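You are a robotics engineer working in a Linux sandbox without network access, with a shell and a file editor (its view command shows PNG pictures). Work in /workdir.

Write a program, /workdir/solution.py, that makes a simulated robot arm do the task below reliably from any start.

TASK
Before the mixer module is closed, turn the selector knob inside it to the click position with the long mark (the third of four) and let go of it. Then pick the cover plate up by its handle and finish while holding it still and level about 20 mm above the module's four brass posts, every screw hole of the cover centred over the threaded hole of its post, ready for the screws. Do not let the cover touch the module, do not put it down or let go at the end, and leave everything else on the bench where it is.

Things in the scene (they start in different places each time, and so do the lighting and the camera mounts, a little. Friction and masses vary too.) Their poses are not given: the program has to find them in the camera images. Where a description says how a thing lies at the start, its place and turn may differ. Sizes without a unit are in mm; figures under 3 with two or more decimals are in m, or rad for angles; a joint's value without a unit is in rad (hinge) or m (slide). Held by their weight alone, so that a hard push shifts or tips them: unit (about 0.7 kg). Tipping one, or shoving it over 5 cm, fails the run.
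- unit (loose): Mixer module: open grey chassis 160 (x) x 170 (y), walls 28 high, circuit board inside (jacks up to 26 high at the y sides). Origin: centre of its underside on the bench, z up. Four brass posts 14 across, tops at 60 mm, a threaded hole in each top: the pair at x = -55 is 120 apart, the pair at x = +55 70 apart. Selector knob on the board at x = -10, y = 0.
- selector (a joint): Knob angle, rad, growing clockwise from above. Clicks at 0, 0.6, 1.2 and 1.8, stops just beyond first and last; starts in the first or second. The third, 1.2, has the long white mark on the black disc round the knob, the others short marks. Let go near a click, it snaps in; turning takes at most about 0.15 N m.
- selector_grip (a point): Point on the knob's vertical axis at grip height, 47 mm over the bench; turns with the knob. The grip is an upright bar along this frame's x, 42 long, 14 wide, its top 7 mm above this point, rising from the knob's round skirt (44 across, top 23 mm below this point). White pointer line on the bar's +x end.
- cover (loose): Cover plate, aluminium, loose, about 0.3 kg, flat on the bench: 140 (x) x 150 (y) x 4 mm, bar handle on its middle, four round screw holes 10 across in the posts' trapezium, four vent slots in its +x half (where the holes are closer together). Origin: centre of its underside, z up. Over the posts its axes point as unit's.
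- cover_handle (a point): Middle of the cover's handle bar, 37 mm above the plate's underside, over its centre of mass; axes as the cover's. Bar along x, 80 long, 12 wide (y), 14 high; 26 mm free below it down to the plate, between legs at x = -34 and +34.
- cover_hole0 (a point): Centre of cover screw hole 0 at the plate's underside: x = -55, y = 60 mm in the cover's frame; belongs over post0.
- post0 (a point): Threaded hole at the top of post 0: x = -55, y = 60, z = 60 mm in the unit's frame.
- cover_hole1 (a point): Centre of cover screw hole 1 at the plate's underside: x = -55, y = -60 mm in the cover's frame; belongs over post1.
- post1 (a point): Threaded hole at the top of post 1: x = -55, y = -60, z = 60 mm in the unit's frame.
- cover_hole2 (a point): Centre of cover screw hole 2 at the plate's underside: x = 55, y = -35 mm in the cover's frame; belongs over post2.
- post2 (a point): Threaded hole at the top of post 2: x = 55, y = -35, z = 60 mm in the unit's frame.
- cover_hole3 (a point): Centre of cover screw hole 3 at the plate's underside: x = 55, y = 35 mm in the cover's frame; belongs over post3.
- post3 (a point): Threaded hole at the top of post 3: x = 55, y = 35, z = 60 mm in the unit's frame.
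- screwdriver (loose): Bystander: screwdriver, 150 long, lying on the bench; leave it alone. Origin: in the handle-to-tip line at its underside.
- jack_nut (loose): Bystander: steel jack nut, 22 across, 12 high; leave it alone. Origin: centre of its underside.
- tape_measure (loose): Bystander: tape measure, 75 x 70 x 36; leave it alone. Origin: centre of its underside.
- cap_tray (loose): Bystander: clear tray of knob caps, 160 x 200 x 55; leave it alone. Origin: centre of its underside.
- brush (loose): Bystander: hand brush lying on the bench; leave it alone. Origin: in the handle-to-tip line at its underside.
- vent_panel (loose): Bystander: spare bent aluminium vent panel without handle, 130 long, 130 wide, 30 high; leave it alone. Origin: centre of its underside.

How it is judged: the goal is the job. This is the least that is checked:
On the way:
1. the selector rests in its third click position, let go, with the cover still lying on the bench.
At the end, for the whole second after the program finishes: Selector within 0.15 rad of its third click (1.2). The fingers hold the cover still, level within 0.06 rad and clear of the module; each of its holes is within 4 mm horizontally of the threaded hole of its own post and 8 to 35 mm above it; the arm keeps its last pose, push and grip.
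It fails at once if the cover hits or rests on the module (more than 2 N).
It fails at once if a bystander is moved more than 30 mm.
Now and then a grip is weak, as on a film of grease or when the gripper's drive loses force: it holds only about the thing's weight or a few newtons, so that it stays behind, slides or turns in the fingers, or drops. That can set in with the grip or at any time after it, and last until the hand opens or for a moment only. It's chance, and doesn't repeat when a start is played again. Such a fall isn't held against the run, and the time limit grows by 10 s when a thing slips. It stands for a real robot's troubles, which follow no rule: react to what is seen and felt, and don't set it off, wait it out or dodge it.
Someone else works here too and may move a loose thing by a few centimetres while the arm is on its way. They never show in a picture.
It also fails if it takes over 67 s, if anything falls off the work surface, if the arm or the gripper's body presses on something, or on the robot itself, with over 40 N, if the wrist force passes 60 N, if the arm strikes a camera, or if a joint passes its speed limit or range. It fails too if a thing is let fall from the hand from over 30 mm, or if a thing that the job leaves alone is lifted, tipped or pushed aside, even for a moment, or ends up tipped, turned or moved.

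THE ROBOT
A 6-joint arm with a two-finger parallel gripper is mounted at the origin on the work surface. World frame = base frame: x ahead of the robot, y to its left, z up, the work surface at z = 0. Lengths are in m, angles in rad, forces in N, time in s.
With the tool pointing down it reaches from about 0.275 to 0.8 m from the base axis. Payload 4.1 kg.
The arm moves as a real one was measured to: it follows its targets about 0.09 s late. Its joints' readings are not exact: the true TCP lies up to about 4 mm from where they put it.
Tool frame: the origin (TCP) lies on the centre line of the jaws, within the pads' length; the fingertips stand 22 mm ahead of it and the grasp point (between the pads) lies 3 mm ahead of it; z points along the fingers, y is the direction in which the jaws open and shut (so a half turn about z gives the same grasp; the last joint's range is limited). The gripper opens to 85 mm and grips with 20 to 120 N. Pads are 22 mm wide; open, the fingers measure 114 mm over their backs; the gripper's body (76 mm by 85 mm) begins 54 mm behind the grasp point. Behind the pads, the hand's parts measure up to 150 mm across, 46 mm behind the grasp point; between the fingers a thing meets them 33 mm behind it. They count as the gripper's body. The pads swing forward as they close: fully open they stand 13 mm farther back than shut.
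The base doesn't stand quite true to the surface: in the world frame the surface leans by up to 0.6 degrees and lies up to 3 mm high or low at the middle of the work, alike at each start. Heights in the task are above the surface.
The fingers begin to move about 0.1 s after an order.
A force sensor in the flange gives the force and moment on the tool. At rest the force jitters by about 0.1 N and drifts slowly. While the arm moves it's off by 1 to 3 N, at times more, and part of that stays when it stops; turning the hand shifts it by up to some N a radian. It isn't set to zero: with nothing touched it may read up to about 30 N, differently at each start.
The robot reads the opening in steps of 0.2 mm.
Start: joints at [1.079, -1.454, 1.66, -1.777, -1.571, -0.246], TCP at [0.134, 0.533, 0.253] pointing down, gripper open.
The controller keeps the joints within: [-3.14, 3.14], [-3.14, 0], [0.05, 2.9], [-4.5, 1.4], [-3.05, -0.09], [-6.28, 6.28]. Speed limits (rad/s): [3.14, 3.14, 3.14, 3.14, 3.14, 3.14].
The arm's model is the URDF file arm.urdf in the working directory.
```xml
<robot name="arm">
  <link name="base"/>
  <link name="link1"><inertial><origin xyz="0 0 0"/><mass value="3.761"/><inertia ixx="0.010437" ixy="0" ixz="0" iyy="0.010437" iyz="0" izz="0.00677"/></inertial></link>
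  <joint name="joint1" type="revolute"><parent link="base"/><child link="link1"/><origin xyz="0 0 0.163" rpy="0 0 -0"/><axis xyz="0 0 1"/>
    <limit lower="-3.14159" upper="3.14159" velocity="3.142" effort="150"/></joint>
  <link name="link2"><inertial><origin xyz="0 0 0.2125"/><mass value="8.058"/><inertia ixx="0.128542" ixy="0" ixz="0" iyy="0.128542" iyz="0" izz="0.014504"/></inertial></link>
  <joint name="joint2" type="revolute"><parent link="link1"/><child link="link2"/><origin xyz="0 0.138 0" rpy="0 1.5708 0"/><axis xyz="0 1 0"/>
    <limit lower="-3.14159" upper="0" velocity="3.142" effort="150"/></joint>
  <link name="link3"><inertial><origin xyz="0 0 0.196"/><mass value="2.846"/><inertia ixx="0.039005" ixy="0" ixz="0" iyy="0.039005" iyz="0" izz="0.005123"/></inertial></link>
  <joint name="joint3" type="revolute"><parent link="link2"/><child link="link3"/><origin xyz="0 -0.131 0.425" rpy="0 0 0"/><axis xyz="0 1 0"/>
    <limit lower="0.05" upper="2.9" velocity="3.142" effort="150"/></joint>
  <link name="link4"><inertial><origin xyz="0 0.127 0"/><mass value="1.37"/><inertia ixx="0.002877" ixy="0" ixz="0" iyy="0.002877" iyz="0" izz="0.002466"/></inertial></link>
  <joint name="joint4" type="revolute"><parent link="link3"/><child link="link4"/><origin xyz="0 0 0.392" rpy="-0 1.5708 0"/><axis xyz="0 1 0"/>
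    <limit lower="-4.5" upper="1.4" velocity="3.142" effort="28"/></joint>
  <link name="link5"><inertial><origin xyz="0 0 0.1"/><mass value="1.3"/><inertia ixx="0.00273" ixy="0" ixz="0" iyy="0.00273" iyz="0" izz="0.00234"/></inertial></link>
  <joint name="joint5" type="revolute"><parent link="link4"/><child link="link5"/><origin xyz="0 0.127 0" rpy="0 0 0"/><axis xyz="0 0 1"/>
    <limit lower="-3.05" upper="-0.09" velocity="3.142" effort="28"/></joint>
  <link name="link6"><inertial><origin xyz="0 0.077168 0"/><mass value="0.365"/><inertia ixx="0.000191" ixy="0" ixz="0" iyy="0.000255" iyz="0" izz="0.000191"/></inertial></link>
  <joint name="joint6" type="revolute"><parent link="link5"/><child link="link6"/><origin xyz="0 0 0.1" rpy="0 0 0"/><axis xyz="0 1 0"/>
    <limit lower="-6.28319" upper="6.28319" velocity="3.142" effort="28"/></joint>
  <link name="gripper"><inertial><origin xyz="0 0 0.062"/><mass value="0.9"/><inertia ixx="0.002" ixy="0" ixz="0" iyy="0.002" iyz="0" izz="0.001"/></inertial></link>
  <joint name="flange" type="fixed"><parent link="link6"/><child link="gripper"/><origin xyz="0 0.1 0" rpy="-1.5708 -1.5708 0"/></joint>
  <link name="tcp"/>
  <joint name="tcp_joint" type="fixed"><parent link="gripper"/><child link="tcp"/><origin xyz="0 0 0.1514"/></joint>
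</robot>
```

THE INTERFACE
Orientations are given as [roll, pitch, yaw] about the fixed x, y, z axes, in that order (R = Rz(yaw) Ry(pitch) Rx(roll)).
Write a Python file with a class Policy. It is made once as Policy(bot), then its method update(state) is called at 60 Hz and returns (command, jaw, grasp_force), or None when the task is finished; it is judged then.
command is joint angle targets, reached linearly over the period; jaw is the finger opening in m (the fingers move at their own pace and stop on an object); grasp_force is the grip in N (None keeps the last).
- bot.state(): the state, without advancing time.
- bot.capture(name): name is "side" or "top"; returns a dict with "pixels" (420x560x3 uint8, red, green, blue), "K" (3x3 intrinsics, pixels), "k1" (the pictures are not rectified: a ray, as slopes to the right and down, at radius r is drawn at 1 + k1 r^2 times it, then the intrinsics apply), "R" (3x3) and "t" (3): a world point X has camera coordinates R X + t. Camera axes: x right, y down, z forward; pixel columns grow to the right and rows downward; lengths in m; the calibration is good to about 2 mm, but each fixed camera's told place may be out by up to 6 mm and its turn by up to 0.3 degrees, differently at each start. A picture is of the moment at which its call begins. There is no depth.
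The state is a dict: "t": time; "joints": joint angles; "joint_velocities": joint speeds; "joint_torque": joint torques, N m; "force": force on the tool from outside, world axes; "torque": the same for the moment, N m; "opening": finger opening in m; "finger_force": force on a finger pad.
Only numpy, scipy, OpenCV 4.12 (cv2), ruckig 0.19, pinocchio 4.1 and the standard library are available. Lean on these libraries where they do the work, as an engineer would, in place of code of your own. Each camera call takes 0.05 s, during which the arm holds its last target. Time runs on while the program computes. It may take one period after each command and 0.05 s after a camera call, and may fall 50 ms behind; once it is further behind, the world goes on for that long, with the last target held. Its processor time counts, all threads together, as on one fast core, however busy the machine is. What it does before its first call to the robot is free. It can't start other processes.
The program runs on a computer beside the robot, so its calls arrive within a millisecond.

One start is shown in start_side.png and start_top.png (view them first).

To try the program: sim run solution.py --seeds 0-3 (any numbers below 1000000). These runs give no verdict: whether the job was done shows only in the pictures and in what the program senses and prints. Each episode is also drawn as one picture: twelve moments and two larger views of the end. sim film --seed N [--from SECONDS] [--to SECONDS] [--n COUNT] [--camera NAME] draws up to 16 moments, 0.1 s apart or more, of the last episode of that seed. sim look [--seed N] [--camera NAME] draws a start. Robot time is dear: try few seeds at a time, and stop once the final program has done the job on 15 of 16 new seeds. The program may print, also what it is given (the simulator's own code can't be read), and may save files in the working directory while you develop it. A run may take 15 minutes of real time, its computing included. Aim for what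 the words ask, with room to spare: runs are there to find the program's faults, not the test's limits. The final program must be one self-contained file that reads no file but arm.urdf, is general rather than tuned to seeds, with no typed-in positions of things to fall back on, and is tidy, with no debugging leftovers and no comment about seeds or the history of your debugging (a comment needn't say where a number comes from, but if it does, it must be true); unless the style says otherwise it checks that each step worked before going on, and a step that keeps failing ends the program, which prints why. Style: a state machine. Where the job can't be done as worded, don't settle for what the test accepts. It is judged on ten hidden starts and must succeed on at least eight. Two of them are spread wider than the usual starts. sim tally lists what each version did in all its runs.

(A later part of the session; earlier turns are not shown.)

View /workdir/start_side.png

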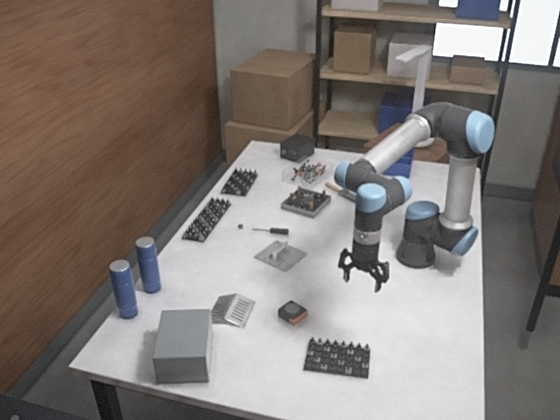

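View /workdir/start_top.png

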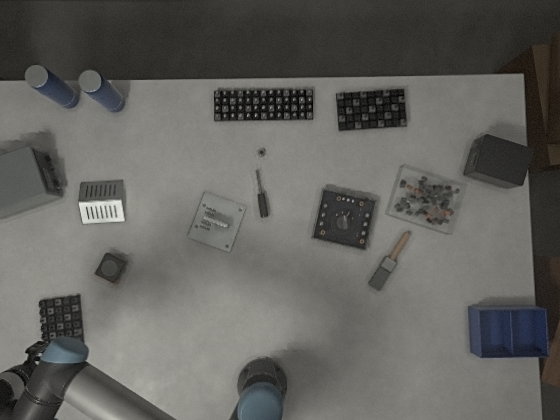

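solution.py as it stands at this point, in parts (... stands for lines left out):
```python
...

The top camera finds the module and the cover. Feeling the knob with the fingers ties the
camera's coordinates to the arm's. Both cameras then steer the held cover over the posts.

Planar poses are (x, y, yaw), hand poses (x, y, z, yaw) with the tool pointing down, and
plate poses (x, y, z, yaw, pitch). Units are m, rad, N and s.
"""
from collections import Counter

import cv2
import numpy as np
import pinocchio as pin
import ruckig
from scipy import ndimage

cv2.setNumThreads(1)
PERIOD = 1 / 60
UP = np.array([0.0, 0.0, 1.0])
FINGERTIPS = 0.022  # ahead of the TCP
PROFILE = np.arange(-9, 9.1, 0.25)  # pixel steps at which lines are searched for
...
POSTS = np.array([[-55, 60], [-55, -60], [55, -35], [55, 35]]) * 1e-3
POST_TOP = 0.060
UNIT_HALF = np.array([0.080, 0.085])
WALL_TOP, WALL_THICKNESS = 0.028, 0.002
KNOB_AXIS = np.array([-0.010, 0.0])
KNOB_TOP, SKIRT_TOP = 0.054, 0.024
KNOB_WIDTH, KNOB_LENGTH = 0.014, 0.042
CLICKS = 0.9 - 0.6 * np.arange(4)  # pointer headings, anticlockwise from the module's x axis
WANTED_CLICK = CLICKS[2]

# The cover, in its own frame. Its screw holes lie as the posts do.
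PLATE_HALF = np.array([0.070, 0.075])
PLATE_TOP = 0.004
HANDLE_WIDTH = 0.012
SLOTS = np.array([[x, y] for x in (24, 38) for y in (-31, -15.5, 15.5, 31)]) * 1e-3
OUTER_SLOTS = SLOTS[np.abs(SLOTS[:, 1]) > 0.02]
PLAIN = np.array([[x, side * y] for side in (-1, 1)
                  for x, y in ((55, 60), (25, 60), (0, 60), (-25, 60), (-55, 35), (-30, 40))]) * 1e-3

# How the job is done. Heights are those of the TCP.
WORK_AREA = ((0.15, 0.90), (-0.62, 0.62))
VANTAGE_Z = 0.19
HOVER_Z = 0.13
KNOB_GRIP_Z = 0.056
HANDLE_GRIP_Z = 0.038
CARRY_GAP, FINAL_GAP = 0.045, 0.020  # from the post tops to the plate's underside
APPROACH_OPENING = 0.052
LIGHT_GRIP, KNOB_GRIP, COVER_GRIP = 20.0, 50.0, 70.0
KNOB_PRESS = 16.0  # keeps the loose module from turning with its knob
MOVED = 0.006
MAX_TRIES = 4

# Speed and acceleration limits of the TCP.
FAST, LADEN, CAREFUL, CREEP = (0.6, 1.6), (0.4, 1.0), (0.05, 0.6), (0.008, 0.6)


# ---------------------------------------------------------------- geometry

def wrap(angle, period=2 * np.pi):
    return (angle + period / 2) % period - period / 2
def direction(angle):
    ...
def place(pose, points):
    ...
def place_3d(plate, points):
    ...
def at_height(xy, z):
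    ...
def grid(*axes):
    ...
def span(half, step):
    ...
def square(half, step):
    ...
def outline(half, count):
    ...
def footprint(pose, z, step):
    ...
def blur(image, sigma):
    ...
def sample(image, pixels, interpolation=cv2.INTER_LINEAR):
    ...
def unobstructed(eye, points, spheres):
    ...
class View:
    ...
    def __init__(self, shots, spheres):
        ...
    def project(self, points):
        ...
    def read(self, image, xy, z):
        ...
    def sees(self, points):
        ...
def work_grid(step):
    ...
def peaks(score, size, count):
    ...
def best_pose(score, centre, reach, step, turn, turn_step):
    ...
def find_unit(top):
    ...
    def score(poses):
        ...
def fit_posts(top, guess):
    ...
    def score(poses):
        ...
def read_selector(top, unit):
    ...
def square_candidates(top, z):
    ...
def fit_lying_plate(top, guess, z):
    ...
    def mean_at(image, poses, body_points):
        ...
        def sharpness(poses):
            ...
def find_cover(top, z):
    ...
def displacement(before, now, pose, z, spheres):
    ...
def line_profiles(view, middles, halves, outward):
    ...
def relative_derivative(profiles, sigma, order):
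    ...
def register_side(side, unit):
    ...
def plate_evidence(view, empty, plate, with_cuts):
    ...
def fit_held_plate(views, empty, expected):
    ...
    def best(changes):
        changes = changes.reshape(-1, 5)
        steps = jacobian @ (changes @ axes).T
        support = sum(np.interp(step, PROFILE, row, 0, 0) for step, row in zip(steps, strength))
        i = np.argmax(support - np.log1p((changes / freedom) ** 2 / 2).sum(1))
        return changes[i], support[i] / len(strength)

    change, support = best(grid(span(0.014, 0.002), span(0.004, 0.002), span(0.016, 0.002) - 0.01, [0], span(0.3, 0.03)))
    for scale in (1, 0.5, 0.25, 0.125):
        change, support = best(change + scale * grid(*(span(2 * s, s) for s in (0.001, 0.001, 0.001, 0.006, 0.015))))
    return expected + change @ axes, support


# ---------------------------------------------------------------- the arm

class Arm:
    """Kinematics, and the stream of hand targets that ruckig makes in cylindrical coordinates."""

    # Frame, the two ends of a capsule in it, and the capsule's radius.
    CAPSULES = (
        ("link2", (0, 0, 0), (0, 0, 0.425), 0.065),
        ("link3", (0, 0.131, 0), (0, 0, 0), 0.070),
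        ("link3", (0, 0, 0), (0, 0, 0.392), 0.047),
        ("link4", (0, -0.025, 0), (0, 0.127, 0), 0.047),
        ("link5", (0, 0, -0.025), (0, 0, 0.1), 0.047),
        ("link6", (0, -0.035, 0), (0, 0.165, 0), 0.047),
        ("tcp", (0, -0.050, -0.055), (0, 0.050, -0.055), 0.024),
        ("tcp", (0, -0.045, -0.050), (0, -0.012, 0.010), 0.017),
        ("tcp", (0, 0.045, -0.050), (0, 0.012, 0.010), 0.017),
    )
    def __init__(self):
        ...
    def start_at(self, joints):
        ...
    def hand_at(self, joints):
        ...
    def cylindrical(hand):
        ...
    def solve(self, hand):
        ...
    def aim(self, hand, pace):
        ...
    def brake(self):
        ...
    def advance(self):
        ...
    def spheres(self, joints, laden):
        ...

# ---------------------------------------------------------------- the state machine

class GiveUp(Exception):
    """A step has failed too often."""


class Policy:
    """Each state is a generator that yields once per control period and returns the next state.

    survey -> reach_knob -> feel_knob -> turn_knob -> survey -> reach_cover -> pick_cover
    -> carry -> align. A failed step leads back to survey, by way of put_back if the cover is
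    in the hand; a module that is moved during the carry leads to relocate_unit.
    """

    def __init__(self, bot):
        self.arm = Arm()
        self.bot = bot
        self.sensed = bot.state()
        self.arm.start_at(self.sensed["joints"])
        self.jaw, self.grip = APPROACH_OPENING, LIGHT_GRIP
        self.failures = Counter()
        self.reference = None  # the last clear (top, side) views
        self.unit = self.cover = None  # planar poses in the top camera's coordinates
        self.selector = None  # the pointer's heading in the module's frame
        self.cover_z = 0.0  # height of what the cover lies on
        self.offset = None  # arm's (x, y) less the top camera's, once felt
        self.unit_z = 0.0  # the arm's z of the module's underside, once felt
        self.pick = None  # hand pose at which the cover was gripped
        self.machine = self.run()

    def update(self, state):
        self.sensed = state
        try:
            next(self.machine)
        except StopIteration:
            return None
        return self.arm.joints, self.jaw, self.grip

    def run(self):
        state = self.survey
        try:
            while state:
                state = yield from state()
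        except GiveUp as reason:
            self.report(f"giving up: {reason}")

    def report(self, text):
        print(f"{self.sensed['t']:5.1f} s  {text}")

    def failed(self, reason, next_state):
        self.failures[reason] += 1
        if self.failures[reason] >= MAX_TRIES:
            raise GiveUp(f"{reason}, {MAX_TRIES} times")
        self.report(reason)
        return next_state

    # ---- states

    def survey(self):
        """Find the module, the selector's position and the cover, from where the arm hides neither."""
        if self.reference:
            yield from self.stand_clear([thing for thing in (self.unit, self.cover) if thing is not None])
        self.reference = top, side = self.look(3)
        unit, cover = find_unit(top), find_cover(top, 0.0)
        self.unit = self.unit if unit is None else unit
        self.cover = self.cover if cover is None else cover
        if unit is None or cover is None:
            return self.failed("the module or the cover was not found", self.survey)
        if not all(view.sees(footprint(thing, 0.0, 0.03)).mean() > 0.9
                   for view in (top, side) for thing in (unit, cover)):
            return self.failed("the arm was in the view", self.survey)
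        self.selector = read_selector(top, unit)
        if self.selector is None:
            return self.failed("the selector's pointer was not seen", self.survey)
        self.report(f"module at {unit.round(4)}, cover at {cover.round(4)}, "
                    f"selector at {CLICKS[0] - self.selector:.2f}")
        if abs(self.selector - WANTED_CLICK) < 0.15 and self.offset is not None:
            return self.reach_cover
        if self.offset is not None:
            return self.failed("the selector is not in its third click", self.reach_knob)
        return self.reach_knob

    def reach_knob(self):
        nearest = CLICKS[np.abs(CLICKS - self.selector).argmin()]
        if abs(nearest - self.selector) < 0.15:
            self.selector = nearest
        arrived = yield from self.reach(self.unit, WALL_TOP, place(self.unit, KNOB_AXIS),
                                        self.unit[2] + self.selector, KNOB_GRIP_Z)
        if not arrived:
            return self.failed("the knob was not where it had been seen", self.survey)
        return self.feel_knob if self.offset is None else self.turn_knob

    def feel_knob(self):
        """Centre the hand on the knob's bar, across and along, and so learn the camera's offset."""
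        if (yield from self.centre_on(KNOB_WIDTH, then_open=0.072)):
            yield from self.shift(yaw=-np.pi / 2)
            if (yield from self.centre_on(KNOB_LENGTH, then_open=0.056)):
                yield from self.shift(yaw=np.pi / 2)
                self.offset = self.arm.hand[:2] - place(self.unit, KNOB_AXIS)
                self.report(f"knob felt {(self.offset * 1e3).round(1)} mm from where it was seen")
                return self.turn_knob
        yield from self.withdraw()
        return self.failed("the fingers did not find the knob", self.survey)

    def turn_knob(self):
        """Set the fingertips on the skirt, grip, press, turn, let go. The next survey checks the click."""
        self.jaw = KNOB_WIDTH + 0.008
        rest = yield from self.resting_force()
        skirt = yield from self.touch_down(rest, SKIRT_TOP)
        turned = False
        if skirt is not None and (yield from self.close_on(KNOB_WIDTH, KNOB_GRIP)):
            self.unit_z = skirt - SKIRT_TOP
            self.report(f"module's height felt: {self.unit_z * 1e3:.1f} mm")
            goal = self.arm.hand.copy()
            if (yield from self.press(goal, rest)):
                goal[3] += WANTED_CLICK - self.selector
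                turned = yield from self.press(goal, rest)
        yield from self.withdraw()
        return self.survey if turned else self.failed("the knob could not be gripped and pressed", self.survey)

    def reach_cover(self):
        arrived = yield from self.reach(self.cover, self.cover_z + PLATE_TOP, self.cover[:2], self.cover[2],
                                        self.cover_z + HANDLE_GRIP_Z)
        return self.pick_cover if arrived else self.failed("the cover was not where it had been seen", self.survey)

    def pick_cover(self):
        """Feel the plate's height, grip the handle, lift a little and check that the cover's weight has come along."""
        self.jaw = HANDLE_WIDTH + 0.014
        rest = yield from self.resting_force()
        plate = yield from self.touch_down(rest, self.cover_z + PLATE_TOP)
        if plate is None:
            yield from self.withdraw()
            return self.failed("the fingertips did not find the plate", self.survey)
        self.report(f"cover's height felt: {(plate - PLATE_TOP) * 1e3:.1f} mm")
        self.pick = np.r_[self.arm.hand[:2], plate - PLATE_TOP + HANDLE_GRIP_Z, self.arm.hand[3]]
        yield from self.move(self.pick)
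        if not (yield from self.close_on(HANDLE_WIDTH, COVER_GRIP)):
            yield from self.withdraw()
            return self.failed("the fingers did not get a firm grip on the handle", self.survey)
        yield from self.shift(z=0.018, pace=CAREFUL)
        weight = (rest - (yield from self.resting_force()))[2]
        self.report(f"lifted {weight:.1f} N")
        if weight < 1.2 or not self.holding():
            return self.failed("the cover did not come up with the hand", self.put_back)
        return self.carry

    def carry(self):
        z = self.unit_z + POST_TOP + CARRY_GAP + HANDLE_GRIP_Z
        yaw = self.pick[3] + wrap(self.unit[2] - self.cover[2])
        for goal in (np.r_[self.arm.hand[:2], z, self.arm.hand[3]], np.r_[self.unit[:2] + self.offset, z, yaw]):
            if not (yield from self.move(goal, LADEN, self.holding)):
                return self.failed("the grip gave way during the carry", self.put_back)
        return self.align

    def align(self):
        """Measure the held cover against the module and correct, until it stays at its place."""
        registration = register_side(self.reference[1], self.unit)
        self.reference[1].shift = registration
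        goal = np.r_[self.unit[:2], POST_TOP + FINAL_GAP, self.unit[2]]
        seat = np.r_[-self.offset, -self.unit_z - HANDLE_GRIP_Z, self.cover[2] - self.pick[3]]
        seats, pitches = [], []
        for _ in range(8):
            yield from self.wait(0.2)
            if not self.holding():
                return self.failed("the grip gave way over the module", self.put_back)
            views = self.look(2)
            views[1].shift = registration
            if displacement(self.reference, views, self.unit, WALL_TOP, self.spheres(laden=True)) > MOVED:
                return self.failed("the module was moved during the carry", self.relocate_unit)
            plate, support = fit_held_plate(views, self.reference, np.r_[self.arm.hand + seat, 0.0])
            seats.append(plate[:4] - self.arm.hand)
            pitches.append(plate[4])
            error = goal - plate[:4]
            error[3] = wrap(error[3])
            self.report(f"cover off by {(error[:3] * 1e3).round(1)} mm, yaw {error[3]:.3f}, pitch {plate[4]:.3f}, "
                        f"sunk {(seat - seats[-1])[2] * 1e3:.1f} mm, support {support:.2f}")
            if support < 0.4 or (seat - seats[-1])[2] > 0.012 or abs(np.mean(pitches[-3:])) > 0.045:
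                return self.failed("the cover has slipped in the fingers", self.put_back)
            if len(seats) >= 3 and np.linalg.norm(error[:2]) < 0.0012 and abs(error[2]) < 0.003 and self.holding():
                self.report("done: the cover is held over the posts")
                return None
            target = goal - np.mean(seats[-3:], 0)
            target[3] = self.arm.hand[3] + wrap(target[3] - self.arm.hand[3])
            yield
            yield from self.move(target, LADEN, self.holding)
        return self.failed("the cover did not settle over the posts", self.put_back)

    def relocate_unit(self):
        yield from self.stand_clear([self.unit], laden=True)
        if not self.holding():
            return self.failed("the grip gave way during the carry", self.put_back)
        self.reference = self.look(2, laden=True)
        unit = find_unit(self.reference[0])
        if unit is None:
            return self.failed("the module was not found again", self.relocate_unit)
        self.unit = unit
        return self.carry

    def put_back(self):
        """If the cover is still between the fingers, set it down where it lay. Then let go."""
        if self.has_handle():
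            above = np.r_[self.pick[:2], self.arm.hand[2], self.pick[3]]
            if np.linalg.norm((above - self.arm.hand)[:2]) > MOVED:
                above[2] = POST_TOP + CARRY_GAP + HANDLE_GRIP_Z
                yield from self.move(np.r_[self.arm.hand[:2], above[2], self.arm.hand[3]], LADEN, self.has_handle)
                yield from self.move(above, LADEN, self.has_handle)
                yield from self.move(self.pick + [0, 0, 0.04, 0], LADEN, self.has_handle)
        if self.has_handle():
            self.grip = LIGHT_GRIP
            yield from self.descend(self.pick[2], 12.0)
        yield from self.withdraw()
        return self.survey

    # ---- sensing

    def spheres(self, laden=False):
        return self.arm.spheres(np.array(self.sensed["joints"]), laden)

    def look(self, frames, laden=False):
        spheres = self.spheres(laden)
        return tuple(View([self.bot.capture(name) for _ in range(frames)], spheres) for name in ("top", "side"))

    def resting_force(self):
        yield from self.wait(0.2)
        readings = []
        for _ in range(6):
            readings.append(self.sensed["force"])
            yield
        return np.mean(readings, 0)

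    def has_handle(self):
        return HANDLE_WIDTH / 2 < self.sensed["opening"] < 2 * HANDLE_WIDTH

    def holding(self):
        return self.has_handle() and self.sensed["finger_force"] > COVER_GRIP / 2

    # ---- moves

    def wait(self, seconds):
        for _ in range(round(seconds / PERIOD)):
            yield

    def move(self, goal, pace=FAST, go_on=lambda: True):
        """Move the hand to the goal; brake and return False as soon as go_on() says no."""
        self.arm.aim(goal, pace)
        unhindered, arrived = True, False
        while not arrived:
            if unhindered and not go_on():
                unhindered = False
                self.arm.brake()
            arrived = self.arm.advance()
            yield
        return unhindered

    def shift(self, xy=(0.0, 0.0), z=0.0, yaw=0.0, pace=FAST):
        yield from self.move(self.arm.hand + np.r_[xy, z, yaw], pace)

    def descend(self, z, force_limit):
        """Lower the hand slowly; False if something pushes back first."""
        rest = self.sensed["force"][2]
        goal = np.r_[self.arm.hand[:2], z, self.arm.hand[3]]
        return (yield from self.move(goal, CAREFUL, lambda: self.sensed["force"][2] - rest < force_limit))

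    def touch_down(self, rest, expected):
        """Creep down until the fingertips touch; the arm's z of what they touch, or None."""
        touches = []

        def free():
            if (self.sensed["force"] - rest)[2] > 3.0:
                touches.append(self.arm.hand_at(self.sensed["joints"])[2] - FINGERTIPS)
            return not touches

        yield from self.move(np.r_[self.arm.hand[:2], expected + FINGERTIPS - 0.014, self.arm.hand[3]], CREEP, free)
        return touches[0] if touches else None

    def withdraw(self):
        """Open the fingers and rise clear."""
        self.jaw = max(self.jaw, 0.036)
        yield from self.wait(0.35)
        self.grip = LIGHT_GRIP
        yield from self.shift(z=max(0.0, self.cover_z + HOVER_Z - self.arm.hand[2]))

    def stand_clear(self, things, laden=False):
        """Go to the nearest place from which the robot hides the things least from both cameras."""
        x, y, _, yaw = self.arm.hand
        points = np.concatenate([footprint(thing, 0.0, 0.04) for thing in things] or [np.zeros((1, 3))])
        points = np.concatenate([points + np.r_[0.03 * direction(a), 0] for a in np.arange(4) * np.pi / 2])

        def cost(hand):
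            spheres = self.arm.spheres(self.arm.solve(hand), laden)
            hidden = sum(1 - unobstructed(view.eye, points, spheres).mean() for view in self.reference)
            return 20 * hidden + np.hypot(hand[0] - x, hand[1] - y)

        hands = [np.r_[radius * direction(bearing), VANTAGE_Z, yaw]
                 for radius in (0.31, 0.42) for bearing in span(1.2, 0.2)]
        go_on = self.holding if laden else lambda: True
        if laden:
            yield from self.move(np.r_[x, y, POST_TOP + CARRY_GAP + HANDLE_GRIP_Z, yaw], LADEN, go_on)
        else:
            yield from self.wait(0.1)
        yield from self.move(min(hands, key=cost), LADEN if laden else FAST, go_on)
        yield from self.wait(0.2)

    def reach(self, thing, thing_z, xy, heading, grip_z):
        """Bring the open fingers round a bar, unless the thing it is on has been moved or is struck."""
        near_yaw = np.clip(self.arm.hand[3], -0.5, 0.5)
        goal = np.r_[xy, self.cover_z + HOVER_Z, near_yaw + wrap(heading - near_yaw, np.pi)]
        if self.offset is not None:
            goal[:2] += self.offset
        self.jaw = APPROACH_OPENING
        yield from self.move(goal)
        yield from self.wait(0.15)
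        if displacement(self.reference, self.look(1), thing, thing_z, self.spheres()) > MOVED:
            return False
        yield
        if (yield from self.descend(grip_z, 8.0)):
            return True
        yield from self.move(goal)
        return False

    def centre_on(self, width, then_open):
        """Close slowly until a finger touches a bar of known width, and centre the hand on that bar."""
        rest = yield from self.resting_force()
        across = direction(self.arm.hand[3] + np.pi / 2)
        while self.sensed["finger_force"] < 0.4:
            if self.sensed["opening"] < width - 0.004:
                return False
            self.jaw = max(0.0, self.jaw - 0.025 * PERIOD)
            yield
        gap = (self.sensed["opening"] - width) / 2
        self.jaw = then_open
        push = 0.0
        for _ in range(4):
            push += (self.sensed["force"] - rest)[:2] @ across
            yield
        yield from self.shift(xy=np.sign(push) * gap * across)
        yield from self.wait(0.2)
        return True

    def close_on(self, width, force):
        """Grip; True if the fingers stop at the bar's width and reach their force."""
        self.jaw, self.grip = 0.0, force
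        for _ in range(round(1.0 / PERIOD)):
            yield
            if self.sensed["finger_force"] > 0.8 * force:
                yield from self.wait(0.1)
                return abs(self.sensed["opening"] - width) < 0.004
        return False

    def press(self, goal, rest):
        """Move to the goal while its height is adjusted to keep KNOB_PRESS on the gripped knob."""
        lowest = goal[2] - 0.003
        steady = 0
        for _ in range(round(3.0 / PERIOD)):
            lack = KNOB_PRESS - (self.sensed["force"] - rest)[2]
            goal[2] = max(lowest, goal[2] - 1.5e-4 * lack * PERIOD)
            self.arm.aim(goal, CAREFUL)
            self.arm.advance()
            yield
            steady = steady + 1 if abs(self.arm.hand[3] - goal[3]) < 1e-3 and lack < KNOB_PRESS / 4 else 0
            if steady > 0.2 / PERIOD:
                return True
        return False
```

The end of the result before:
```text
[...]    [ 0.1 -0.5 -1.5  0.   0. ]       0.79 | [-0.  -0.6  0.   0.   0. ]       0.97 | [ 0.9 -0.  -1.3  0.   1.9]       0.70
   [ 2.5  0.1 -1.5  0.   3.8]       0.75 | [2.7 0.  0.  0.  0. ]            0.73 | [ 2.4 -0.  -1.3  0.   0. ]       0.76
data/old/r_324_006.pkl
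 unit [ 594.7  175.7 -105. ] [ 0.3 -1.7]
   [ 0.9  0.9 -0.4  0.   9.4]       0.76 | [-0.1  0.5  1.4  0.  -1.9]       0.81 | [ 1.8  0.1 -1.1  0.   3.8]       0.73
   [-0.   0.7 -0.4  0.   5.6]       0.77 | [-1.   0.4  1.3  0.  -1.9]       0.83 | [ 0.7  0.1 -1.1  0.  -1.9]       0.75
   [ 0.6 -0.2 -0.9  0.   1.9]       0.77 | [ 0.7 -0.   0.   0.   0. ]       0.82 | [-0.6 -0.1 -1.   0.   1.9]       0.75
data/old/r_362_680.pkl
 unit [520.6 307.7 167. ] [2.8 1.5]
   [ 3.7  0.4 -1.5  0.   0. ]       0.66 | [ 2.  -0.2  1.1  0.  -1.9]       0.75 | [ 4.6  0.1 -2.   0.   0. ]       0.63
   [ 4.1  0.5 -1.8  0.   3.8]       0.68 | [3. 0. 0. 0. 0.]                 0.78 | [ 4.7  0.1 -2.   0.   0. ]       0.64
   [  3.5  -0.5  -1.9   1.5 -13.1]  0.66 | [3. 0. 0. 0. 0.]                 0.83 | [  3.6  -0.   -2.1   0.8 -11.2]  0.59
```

```bash
cd /workdir; python3 - <<'E'
s=open('solution.py').read()
a=s.index('class Policy:')
s=s[:a]+'''class Policy:
    """Each state is a generator that yields once per control period and returns the next state.

    survey -> reach_knob -> feel_knob -> turn_knob -> survey -> reach_cover -> pick_cover
    -> carry -> align. A failed step leads back to survey, by way of put_back if the cover is
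    in the hand; a module that is moved during the carry leads to relocate_unit.
    """

    def __init__(self, bot):
        self.arm = Arm()
        self.bot = bot
        self.sensed = bot.state()
        self.arm.start_at(self.sensed["joints"])
        self.jaw, self.grip = APPROACH_OPENING, LIGHT_GRIP
        self.weakest = 0.0  # least finger force since the cover was gripped
        self.failures = Counter()
        self.reference = None  # the last clear (top, side) views
        self.unit = self.cover = None  # planar poses in the top camera's coordinates
        self.selector = None  # the pointer's heading in the module's frame
        self.cover_z = 0.0  # height of what the cover lies on
        self.offset = None  # the arm's (x, y) less the top camera's, once felt
        self.unit_z = 0.0  # the arm's z of the module's underside, once felt
        self.pick = self.home = None  # hand poses at which the cover was last and first gripped
        self.machine = self.run()

    def update(self, state):
        self.sensed = state
        self.weakest = min(self.weakest, state["finger_force"])
        try:
            next(self.machine)
        except StopIteration:
            return None
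        return self.arm.joints, self.jaw, self.grip

    def run(self):
        state = self.survey
        try:
            while state:
                state = yield from state()
        except GiveUp as reason:
            self.report(f"giving up: {reason}")

    def report(self, text):
        print(f"{self.sensed['t']:5.1f} s  {text}")

    def failed(self, reason, next_state):
        self.failures[reason] += 1
        if self.failures[reason] >= MAX_TRIES:
            raise GiveUp(f"{reason}, {MAX_TRIES} times")
        self.report(reason)
        return next_state

    # ---- states

    def survey(self, elsewhere=False):
        """Find the module, the selector's position and the cover, from where the arm hides none of them."""
        if self.reference:
            yield from self.stand_clear([thing for thing in (self.unit, self.cover) if thing is not None], elsewhere)
        self.reference = top, side = self.look(3)
        again = partial(self.survey, elsewhere=True)
        unit, cover = find_unit(top), find_cover(top, 0.0)
        self.cover_z = 0.0
        if self.pick is not None and cover is not None and np.linalg.norm((cover - self.unit)[:2]) < 0.06:
            fallen = find_cover(top, POST_TOP)
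            if fallen is not None:
                self.cover, self.cover_z = fallen, POST_TOP
                return self.failed("the cover has fallen onto the posts", self.reach_cover)
        self.unit = self.unit if unit is None else unit
        self.cover = self.cover if cover is None else cover
        if unit is None or cover is None:
            return self.failed(f"the {'module' if unit is None else 'cover'} was not found", again)
        if min(view.sees(footprint(thing, 0.0, 0.03)).mean() for view in (top, side) for thing in (unit, cover)) < 0.8:
            return self.failed("the arm was in the view", again)
        self.selector = read_selector(top, unit)
        if self.selector is None:
            return self.failed("the selector's pointer was not seen", again)
        self.report(f"module at {unit.round(4)}, cover at {cover.round(4)}, "
                    f"selector at {CLICKS[0] - self.selector:.2f}")
        if self.offset is None:
            return self.reach_knob
        if abs(self.selector - WANTED_CLICK) > CLICK_TOLERANCE:
            return self.failed("the selector is not in its third click", self.reach_knob)
        return self.reach_cover

    def reach_knob(self):
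        nearest = CLICKS[np.abs(CLICKS - self.selector).argmin()]
        if abs(nearest - self.selector) < CLICK_TOLERANCE:
            self.selector = nearest
        arrived = yield from self.reach(self.unit, WALL_TOP, place(self.unit, KNOB_AXIS),
                                        self.unit[2] + self.selector, KNOB_REACH_Z)
        if not arrived:
            return self.failed("the knob was not where it had been seen", self.survey)
        return self.feel_knob if self.offset is None else self.turn_knob

    def feel_knob(self):
        """Centre the hand on the knob's bar, across and along, and feel the height of its skirt."""
        if (yield from self.centre_on(KNOB_WIDTH, then_open=0.072)):
            yield from self.shift(yaw=-np.pi / 2)
            if (yield from self.centre_on(KNOB_LENGTH, then_open=0.056)):
                yield from self.shift(yaw=np.pi / 2)
                skirt = yield from self.touch_down(KNOB_WIDTH + 0.008, SKIRT_TOP)
                if skirt is not None:
                    self.offset = self.arm.hand[:2] - place(self.unit, KNOB_AXIS)
                    self.unit_z = skirt - SKIRT_TOP
                    felt = np.r_[self.offset, self.unit_z]
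                    self.report(f"knob felt {(felt * 1e3).round(1)} mm from where it was seen")
                    return self.turn_knob
        yield from self.withdraw()
        return self.failed("the fingers did not find the knob", self.survey)

    def turn_knob(self):
        """Grip the knob, press the module onto the bench, turn, let go. The next survey checks the click."""
        goal = self.hand_at_height(self.unit_z + KNOB_GRIP_Z)
        yield from self.move(goal, CAREFUL)
        rest = yield from self.resting_force()
        turned = False
        if (yield from self.close_on(KNOB_WIDTH, KNOB_GRIP)) and (yield from self.press(goal[3], rest)):
            turned = yield from self.press(goal[3] + WANTED_CLICK - self.selector, rest)
        yield from self.withdraw()
        return self.survey if turned else self.failed("the knob could not be gripped and pressed", self.survey)

    def reach_cover(self):
        arrived = yield from self.reach(self.cover, self.cover_z + PLATE_TOP, self.cover[:2], self.cover[2],
                                        self.cover_z + HANDLE_GRIP_Z)
        return self.pick_cover if arrived else self.failed("the cover was not where it had been seen", self.survey)

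    def pick_cover(self):
        """Feel the plate's height, grip the handle, lift a little and check that the weight has come along."""
        plate = yield from self.touch_down(HANDLE_WIDTH + 0.018, self.cover_z + PLATE_TOP)
        if plate is None:
            yield from self.withdraw()
            return self.failed("the fingertips did not find the plate", self.survey)
        self.pick = self.hand_at_height(plate - PLATE_TOP + HANDLE_GRIP_Z)
        self.home = self.pick if self.home is None else self.home
        yield from self.move(self.pick)
        rest = yield from self.resting_force()
        if not (yield from self.close_on(HANDLE_WIDTH, COVER_GRIP)):
            yield from self.withdraw()
            return self.failed("the fingers did not get a firm grip on the handle", self.survey)
        self.weakest = self.sensed["finger_force"]
        yield from self.move(self.hand_at_height(self.pick[2] + 0.015), LADEN, self.holding)
        weight = (rest - (yield from self.resting_force()))[2]
        self.report(f"lifted {weight:.1f} N with a grip of {self.weakest:.0f} N")
        if weight < 1.2 or not self.holding():
            return self.failed("the grip did not bear the cover firmly", self.put_back)
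        return self.put_back if self.cover_z else self.carry

    def carry(self):
        yaw = self.pick[3] + wrap(self.unit[2] - self.cover[2])
        for goal in (self.hand_at_height(self.carry_z), np.r_[self.unit[:2] + self.offset, self.carry_z, yaw]):
            if not (yield from self.move(goal, LADEN, self.holding)):
                return self.failed("the grip gave way during the carry", self.put_back)
        return self.align

    def align(self):
        """Measure the held cover against the module and correct, until it stays at its place."""
        self.reference[1].shift += register_side(self.reference[1], self.unit)
        goal = np.r_[self.unit[:2], POST_TOP + FINAL_GAP, self.unit[2]]
        # A seat is the plate's pose as seen, less the hand's. This one is known from touch.
        felt_seat = np.r_[-self.offset, -self.unit_z - HANDLE_GRIP_Z, self.cover[2] - self.pick[3]]
        seats, pitches = [], []
        for _ in range(8):
            yield from self.wait(0.2, self.holding)
            if not self.holding():
                return self.failed("the grip gave way over the module", self.put_back)
            views = self.look(2)
            views[1].shift = self.reference[1].shift
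            if displacement(self.reference, views, self.unit, WALL_TOP, self.spheres(laden=True)) > MOVED:
                return self.failed("the module was moved during the carry", self.relocate_unit)
            plate, support = fit_held_plate(views, self.reference, np.r_[self.arm.hand + felt_seat, 0.0])
            yield
            seats.append(plate[:4] - self.arm.hand)
            pitches.append(plate[4])
            sunk = felt_seat[2] - seats[-1][2]
            self.report(f"cover seen {((plate - np.r_[goal, 0])[:3] * 1e3).round(1)} mm from its place, "
                        f"turned {wrap(plate[3] - goal[3]):.3f}, pitched {plate[4]:.3f}, "
                        f"sunk {sunk * 1e3:.1f} mm, support {support:.2f}")
            if support < 0.4 or sunk > 0.006 or abs(plate[4]) > 0.05 or abs(np.mean(pitches)) > 0.04:
                return self.failed("the cover has slipped in the fingers", self.put_back)
            correction = goal - np.mean(seats[-3:], 0) - self.arm.hand
            correction[3] = wrap(correction[3])
            settled = np.linalg.norm(correction[:3]) < 0.001 and np.linalg.norm((plate[:3] - goal[:3])) < 0.003
            if len(seats) >= 3 and settled and self.holding():
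                self.report("done: the cover is held over the posts")
                return None
            yield from self.move(self.arm.hand + correction, LADEN, self.holding)
        return self.failed("the cover did not settle over the posts", self.put_back)

    def relocate_unit(self):
        yield from self.move(self.hand_at_height(self.carry_z), LADEN, self.holding)
        yield from self.stand_clear([self.unit], elsewhere=True, laden=True)
        if not self.holding():
            return self.failed("the grip gave way during the carry", self.put_back)
        self.reference = self.look(2, laden=True)
        unit = find_unit(self.reference[0])
        if unit is None:
            return self.failed("the module was not found again", self.relocate_unit)
        self.unit = unit
        self.report(f"module at {unit.round(4)}")
        return self.carry

    def put_back(self):
        """If the cover is still between the fingers, set it down where it has lain on the bench. Let go."""
        spot = self.pick
        if self.cover_z or np.linalg.norm((self.arm.hand - spot)[:2]) > MOVED:
            spot = np.r_[self.home[:3], self.arm.hand[3] + wrap(self.home[3] - self.arm.hand[3], np.pi)]
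            yield from self.move(self.hand_at_height(self.carry_z), LADEN, self.has_handle)
            yield from self.move(np.r_[spot[:2], self.carry_z, spot[3]], LADEN, self.has_handle)
        low = min(self.arm.hand[2], spot[2] + 0.04)
        if (yield from self.move(np.r_[spot[:2], low, spot[3]], LADEN, self.has_handle)):
            yield from self.wait(0.15)
            yield from self.descend(spot[2], 8.0)
        yield from self.withdraw()
        return self.survey

    # ---- sensing

    def spheres(self, laden=False):
        return self.arm.spheres(np.array(self.sensed["joints"]), laden)

    def look(self, frames, laden=False):
        spheres = self.spheres(laden)
        return tuple(View([self.bot.capture(name) for _ in range(frames)], spheres) for name in ("top", "side"))

    def resting_force(self):
        yield from self.wait(0.2)
        readings = []
        for _ in range(6):
            readings.append(self.sensed["force"])
            yield
        return np.mean(readings, 0)

    def has_handle(self):
        return HANDLE_WIDTH / 2 < self.sensed["opening"] < 2 * HANDLE_WIDTH

    def holding(self):
        return self.has_handle() and self.weakest > 0.82 * COVER_GRIP

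    # ---- moves

    @property
    def carry_z(self):
        return self.unit_z + POST_TOP + CARRY_GAP + HANDLE_GRIP_Z

    def hand_at_height(self, z):
        return np.r_[self.arm.hand[:2], z, self.arm.hand[3]]

    def wait(self, seconds, go_on=lambda: True):
        for _ in range(round(seconds / PERIOD)):
            if go_on():
                yield

    def move(self, goal, pace=FAST, go_on=lambda: True):
        """Move the hand to the goal; brake and return False as soon as go_on() says no."""
        self.arm.aim(goal, pace)
        unhindered, arrived = True, False
        while not arrived:
            if unhindered and not go_on():
                unhindered = False
                self.arm.brake()
            arrived = self.arm.advance()
            yield
        return unhindered

    def shift(self, xy=(0.0, 0.0), yaw=0.0):
        yield from self.move(self.arm.hand + np.r_[xy, 0.0, yaw])

    def descend(self, z, force_limit):
        """Lower the hand slowly; False if something pushes back first."""
        limit = self.sensed["force"][2] + force_limit
        return (yield from self.move(self.hand_at_height(z), CAREFUL, lambda: self.sensed["force"][2] < limit))

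    def touch_down(self, opening, expected):
        """Creep down until the fingertips touch; the arm's z of what they touch, or None."""
        self.jaw = opening
        rest = yield from self.resting_force()
        touches = []

        def free():
            if (self.sensed["force"] - rest)[2] > 3.0:
                touches.append(self.arm.hand_at(self.sensed["joints"])[2] - FINGERTIPS)
            return not touches

        yield from self.move(self.hand_at_height(expected + FINGERTIPS - 0.014), CREEP, free)
        return touches[0] if touches else None

    def withdraw(self):
        """Open the fingers and rise clear."""
        self.jaw = max(self.jaw, 0.036)
        yield from self.wait(0.35)
        self.grip = LIGHT_GRIP
        yield from self.move(self.hand_at_height(max(self.arm.hand[2], self.cover_z + TRAVEL_Z)))

    def stand_clear(self, things, elsewhere, laden=False):
        """Go to a near place, if asked a new one, from which the robot hides the things least."""
        here = self.arm.hand
        points = np.reshape([footprint(thing + np.r_[0.03 * direction(angle), 0], 0.0, 0.045)
                             for thing in things for angle in np.arange(4) * np.pi / 2], (-1, 3))

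        def cost(hand):
            spheres = self.arm.spheres(self.arm.solve(hand), laden)
            hidden = sum((~unobstructed(view.eye, points, spheres)).sum() for view in self.reference)
            distance = np.linalg.norm((hand - here)[:2])
            return 20 * hidden / max(1, len(points)) + distance + (10 if elsewhere and distance < 0.15 else 0)

        yaw = here[3]
        goal = min((np.r_[radius * direction(bearing), VANTAGE_Z, yaw]
                    for radius in (0.31, 0.42) for bearing in span(1.2, 0.2)), key=cost)
        yield from self.move(goal, *((LADEN, self.holding) if laden else (FAST,)))
        yield from self.wait(0.2)

    def reach(self, thing, thing_z, xy, heading, grip_z):
        """Bring the open fingers round a bar, unless the thing it is on has been moved or is struck."""
        near_yaw = np.clip(self.arm.hand[3], -0.5, 0.5)
        above = np.r_[xy, self.cover_z + TRAVEL_Z, near_yaw + wrap(heading - near_yaw, np.pi)]
        if self.offset is not None:
            above[:2] += self.offset
        self.jaw = APPROACH_OPENING
        yield from self.move(above)
        yield from self.move(self.hand_at_height(grip_z + 0.042))
        yield from self.wait(0.15)
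        if displacement(self.reference, self.look(1), thing, thing_z, self.spheres()) < MOVED:
            yield
            if (yield from self.descend(grip_z, 5.0)):
                return True
        yield from self.move(above)
        return False

    def centre_on(self, width, then_open):
        """Close slowly until a finger touches a bar of known width, and centre the hand on that bar."""
        rest = yield from self.resting_force()
        across = direction(self.arm.hand[3] + np.pi / 2)
        while self.sensed["finger_force"] < 0.4:
            if self.sensed["opening"] < width - 0.004 or self.jaw <= 0:
                return False
            self.jaw = max(0.0, self.jaw - 0.025 * PERIOD)
            yield
        gap = (self.sensed["opening"] - width) / 2
        self.jaw = then_open
        push = 0.0
        for _ in range(4):
            push += (self.sensed["force"] - rest)[:2] @ across
            yield
        yield from self.shift(xy=np.sign(push) * gap * across)
        yield from self.wait(0.2)
        return True

    def close_on(self, width, force):
        """Grip; True if the fingers stop at the bar's width and reach their force."""
        self.jaw, self.grip = 0.0, force
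        for _ in range(round(1.0 / PERIOD)):
            yield
            if self.sensed["finger_force"] > 0.85 * force:
                yield from self.wait(0.1)
                return abs(self.sensed["opening"] - width) < 0.004
        return False

    def press(self, yaw, rest):
        """Turn the hand to the yaw while its height is adjusted to keep KNOB_PRESS on the gripped knob."""
        goal = np.r_[self.arm.hand[:3], yaw]
        lowest = self.unit_z + KNOB_GRIP_Z - 0.004
        steady = 0
        for _ in range(round(3.0 / PERIOD)):
            lack = KNOB_PRESS - (self.sensed["force"] - rest)[2]
            goal[2] = max(lowest, goal[2] - 2e-4 * lack * PERIOD)
            self.arm.aim(goal, CAREFUL)
            self.arm.advance()
            yield
            steady = steady + 1 if abs(self.arm.hand[3] - yaw) < 1e-3 and lack < KNOB_PRESS / 4 else 0
            if steady > 0.2 / PERIOD:
                return True
        return False
'''
def rep(a,b):
    global s
    assert s.count(a)>=1,a
    s=s.replace(a,b)
rep("from collections import Counter\n","from collections import Counter\nfrom functools import partial\n")
rep("HOVER_Z = 0.13\nKNOB_GRIP_Z = 0.056","TRAVEL_Z = 0.125\nKNOB_REACH_Z, KNOB_GRIP_Z = 0.057, 0.053")
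rep("WANTED_CLICK = CLICKS[2]\n","WANTED_CLICK, CLICK_TOLERANCE = CLICKS[2], 0.15\n")
rep("(0.05, 0.6), (0.008","(0.025, 0.6), (0.008")
rep("0), 0.047),","0), 0.043),");rep("0.1), 0.047),","0.1), 0.043),")
rep("MOVED = 0.006\n","MOVED = 0.007  # a thing that has shifted farther is looked for anew\n")
rep("        yaw = here[3]\n","");rep("VANTAGE_Z, yaw]","VANTAGE_Z, here[3]]")
open('solution.py','w').write(s)
E
mv data/r_* data/old; cat solution.py dev/rec.py > dev/run.py; sim run dev/run.py --seeds 8-13
```

```text
seed 8: ran (46.47 s, 1.75 s of it while the program computed)
  peaks (forces smoothed over 0.04 s; joint_speed as a share of its limit): {'wrist_N': 17.0, 'joint_speed': 0.64}; upsets: ['unit was moved 16 mm at 1.7 s']
  printed:
      0.0 s  module at [ 0.5717  0.1999 -0.241 ], cover at [ 0.561  -0.1635  2.1838], selector at 0.00
      3.2 s  the knob was not where it had been seen
      4.4 s  module at [ 0.5808  0.2129 -0.241 ], cover at [ 0.5613 -0.1639  2.1838], selector at -0.02
     16.7 s  knob felt [-2.9  5.3  3.5] mm from where it was seen
     22.0 s  module at [ 0.581  0.213 -0.243], cover at [ 0.561  -0.1635  2.1838], selector at 1.20
     30.1 s  lifted 2.6 N with a grip of 53 N
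     30.1 s  the grip did not bear the cover firmly
     32.9 s  module at [ 0.5811  0.2131 -0.244 ], cover at [ 0.5582 -0.1682  2.1838], selector at 1.22
     40.6 s  lifted 2.7 N with a grip of 70 N
     43.8 s  cover seen [-3.1  0.6 25.3] mm from its place, turned 0.000, pitched -0.009, sunk -0.3 mm, support 0.73
     44.6 s  cover seen [ 0.2  0.3 -0.5] mm from its place, turned 0.000, pitched -0.019, sunk 0.3 mm, support 0.75
     45.1 s  cover seen [ 0.3 -0.1 -0.4] mm from its place, turned 0.000, pitched -0.015, sunk 0.4 mm, support 0.76
     45.1 s  done: the cover is held over the posts
    data/r_017_023.pkl
seed 9: ran (34.53 s, 1.34 s of it while the program computed)
  peaks (forces smoothed over 0.04 s; joint_speed as a share of its limit): {'wrist_N': 17.84, 'joint_speed': 0.51}; upsets: ['unit was moved 22 mm at 1.5 s']
  printed:
      0.0 s  module at [ 0.4902  0.3432 -0.297 ], cover at [ 0.6182 -0.2146 -0.7054], selector at -0.04
      3.1 s  the knob was not where it had been seen
      4.2 s  module at [ 0.4709  0.3323 -0.298 ], cover at [ 0.6175 -0.2146 -0.7094], selector at -0.04
     15.8 s  knob felt [-9.6 -1.1  4.7] mm from where it was seen
     20.7 s  module at [ 0.4735  0.3321 -0.305 ], cover at [ 0.6182 -0.2146 -0.7014], selector at 1.16
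     29.1 s  lifted 3.5 N with a grip of 70 N
     31.9 s  cover seen [ 1.7  0.4 24.5] mm from its place, turned 0.000, pitched 0.000, sunk 0.5 mm, support 0.82
     32.7 s  cover seen [ 0.4 -0.3  0.3] mm from its place, turned 0.001, pitched 0.004, sunk 0.2 mm, support 0.82
     33.2 s  cover seen [ 0.5 -0.1  0. ] mm from its place, turned -0.000, pitched 0.002, sunk 0.4 mm, support 0.83
     33.2 s  done: the cover is held over the posts
    data/r_353_235.pkl
seed 10: ran (42.34 s, 1.41 s of it while the program computed)
  peaks (forces smoothed over 0.04 s; joint_speed as a share of its limit): {'wrist_N': 16.97, 'joint_speed': 0.5}
  printed:
      0.0 s  module at [0.5244 0.1604 0.258 ], cover at [ 0.4684 -0.2249  0.2738], selector at 0.56
     13.3 s  knob felt [-1.5  2.1  2.9] mm from where it was seen
     18.0 s  module at [0.5254 0.1604 0.258 ], cover at [ 0.4689 -0.2248  0.2778], selector at 1.16
     26.6 s  lifted 1.9 N with a grip of 19 N
     26.6 s  the grip did not bear the cover firmly
     29.5 s  module at [0.5254 0.1604 0.257 ], cover at [ 0.4682 -0.2231  0.2698], selector at 1.16
     37.1 s  lifted 3.2 N with a grip of 70 N
     39.7 s  cover seen [ 3.3  2.3 24.7] mm from its place, turned -0.001, pitched 0.009, sunk 0.2 mm, support 0.65
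     40.5 s  cover seen [-0.5 -1.4 -0.8] mm from its place, turned 0.002, pitched 0.000, sunk 1.0 mm, support 0.71
     41.0 s  cover seen [-0.4 -0.9 -0.5] mm from its place, turned 0.001, pitched -0.002, sunk 1.1 mm, support 0.68
     41.0 s  done: the cover is held over the posts
    data/r_236_1185.pkl
seed 11: ran (31.62 s, 1.05 s of it while the program computed)
  peaks (forces smoothed over 0.04 s; joint_speed as a share of its limit): {'wrist_N': 17.51, 'joint_speed': 0.51}
  printed:
      0.0 s  module at [ 0.5617  0.0592 -0.273 ], cover at [ 0.5554 -0.2812 -0.1789], selector at 0.02
     13.2 s  knob felt [7.1 3.5 1.9] mm from where it was seen
     18.3 s  module at [ 0.5617  0.059  -0.272 ], cover at [ 0.5554 -0.2812 -0.1789], selector at 1.20
     26.5 s  lifted 2.9 N with a grip of 70 N
     28.9 s  cover seen [ 1.2  1.2 24. ] mm from its place, turned 0.001, pitched 0.011, sunk 1.0 mm, support 0.72
     29.8 s  cover seen [-1.9 -1.3 -0.3] mm from its place, turned -0.001, pitched -0.007, sunk 1.3 mm, support 0.76
     30.3 s  cover seen [-0.9 -0.9 -1.6] mm from its place, turned -0.000, pitched 0.004, sunk 2.7 mm, support 0.76
     30.3 s  done: the cover is held over the posts
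    data/r_535_345.pkl
seed 12: ran (31.47 s, 0.68 s of it while the program computed)
  peaks (forces smoothed over 0.04 s; joint_speed as a share of its limit): {'wrist_N': 18.47, 'joint_speed': 0.51}
  printed:
      0.0 s  module at [0.5421 0.1496 0.166 ], cover at [ 0.4546 -0.2878  0.6545], selector at 0.02
     13.0 s  knob felt [-2.4 -1.1  2.7] mm from where it was seen
     18.2 s  module at [0.5445 0.1502 0.162 ], cover at [ 0.4546 -0.2878  0.6545], selector at 1.16
     26.1 s  lifted 3.1 N with a grip of 70 N
     28.8 s  cover seen [-0.2  0.3 28.1] mm from its place, turned 0.000, pitched -0.009, sunk -3.1 mm, support 0.77
     29.6 s  cover seen [ 0.7  0.5 -1.6] mm from its place, turned -0.001, pitched 0.007, sunk -1.5 mm, support 0.77
     30.2 s  cover seen [ 0.3  0.4 -0.9] mm from its place, turned -0.000, pitched 0.009, sunk -1.4 mm, support 0.77
     30.2 s  done: the cover is held over the posts
    data/r_295_886.pkl
seed 13: ran (35.44 s, 0.99 s of it while the program computed)
  peaks (forces smoothed over 0.04 s; joint_speed as a share of its limit): {'wrist_N': 17.4, 'joint_speed': 0.68}; upsets: ['unit was moved 32 mm at 1.8 s']
  printed:
      0.0 s  module at [ 0.5367 -0.1463 -0.329 ], cover at [ 0.5987  0.2359 -2.4631], selector at 0.00
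      3.5 s  the knob was not where it had been seen
      4.5 s  module at [ 0.5194 -0.1733 -0.328 ], cover at [ 0.5987  0.2359 -2.4631], selector at -0.02
     17.1 s  knob felt [-3.8 -0.1  0. ] mm from where it was seen
     22.1 s  module at [ 0.5215 -0.1738 -0.33  ], cover at [ 0.5987  0.2359 -2.4631], selector at 1.18
     29.7 s  lifted 3.9 N with a grip of 70 N
     32.7 s  cover seen [-0.6  0.6 26.5] mm from its place, turned 0.001, pitched 0.000, sunk -1.5 mm, support 0.75
     33.5 s  cover seen [ 2.1 -1.1 -2.3] mm from its place, turned -0.001, pitched 0.006, sunk 0.7 mm, support 0.81
     34.1 s  cover seen [ 0.9 -0.5 -0.4] mm from its place, turned -0.000, pitched 0.000, sunk -0.0 mm, support 0.81
     34.1 s  done: the cover is held over the posts
    data/r_184_1553.pkl
seed 8 drawn, picture: /workdir/pics/film_30_8.png
seed 9 drawn, picture: /workdir/pics/film_30_9.png
seed 10 drawn, picture: /workdir/pics/film_30_10.png
seed 11 drawn, picture: /workdir/pics/film_30_11.png
seed 12 drawn, picture: /workdir/pics/film_30_12.png
seed 13 drawn, picture: /workdir/pics/film_30_13.png
6 run
```

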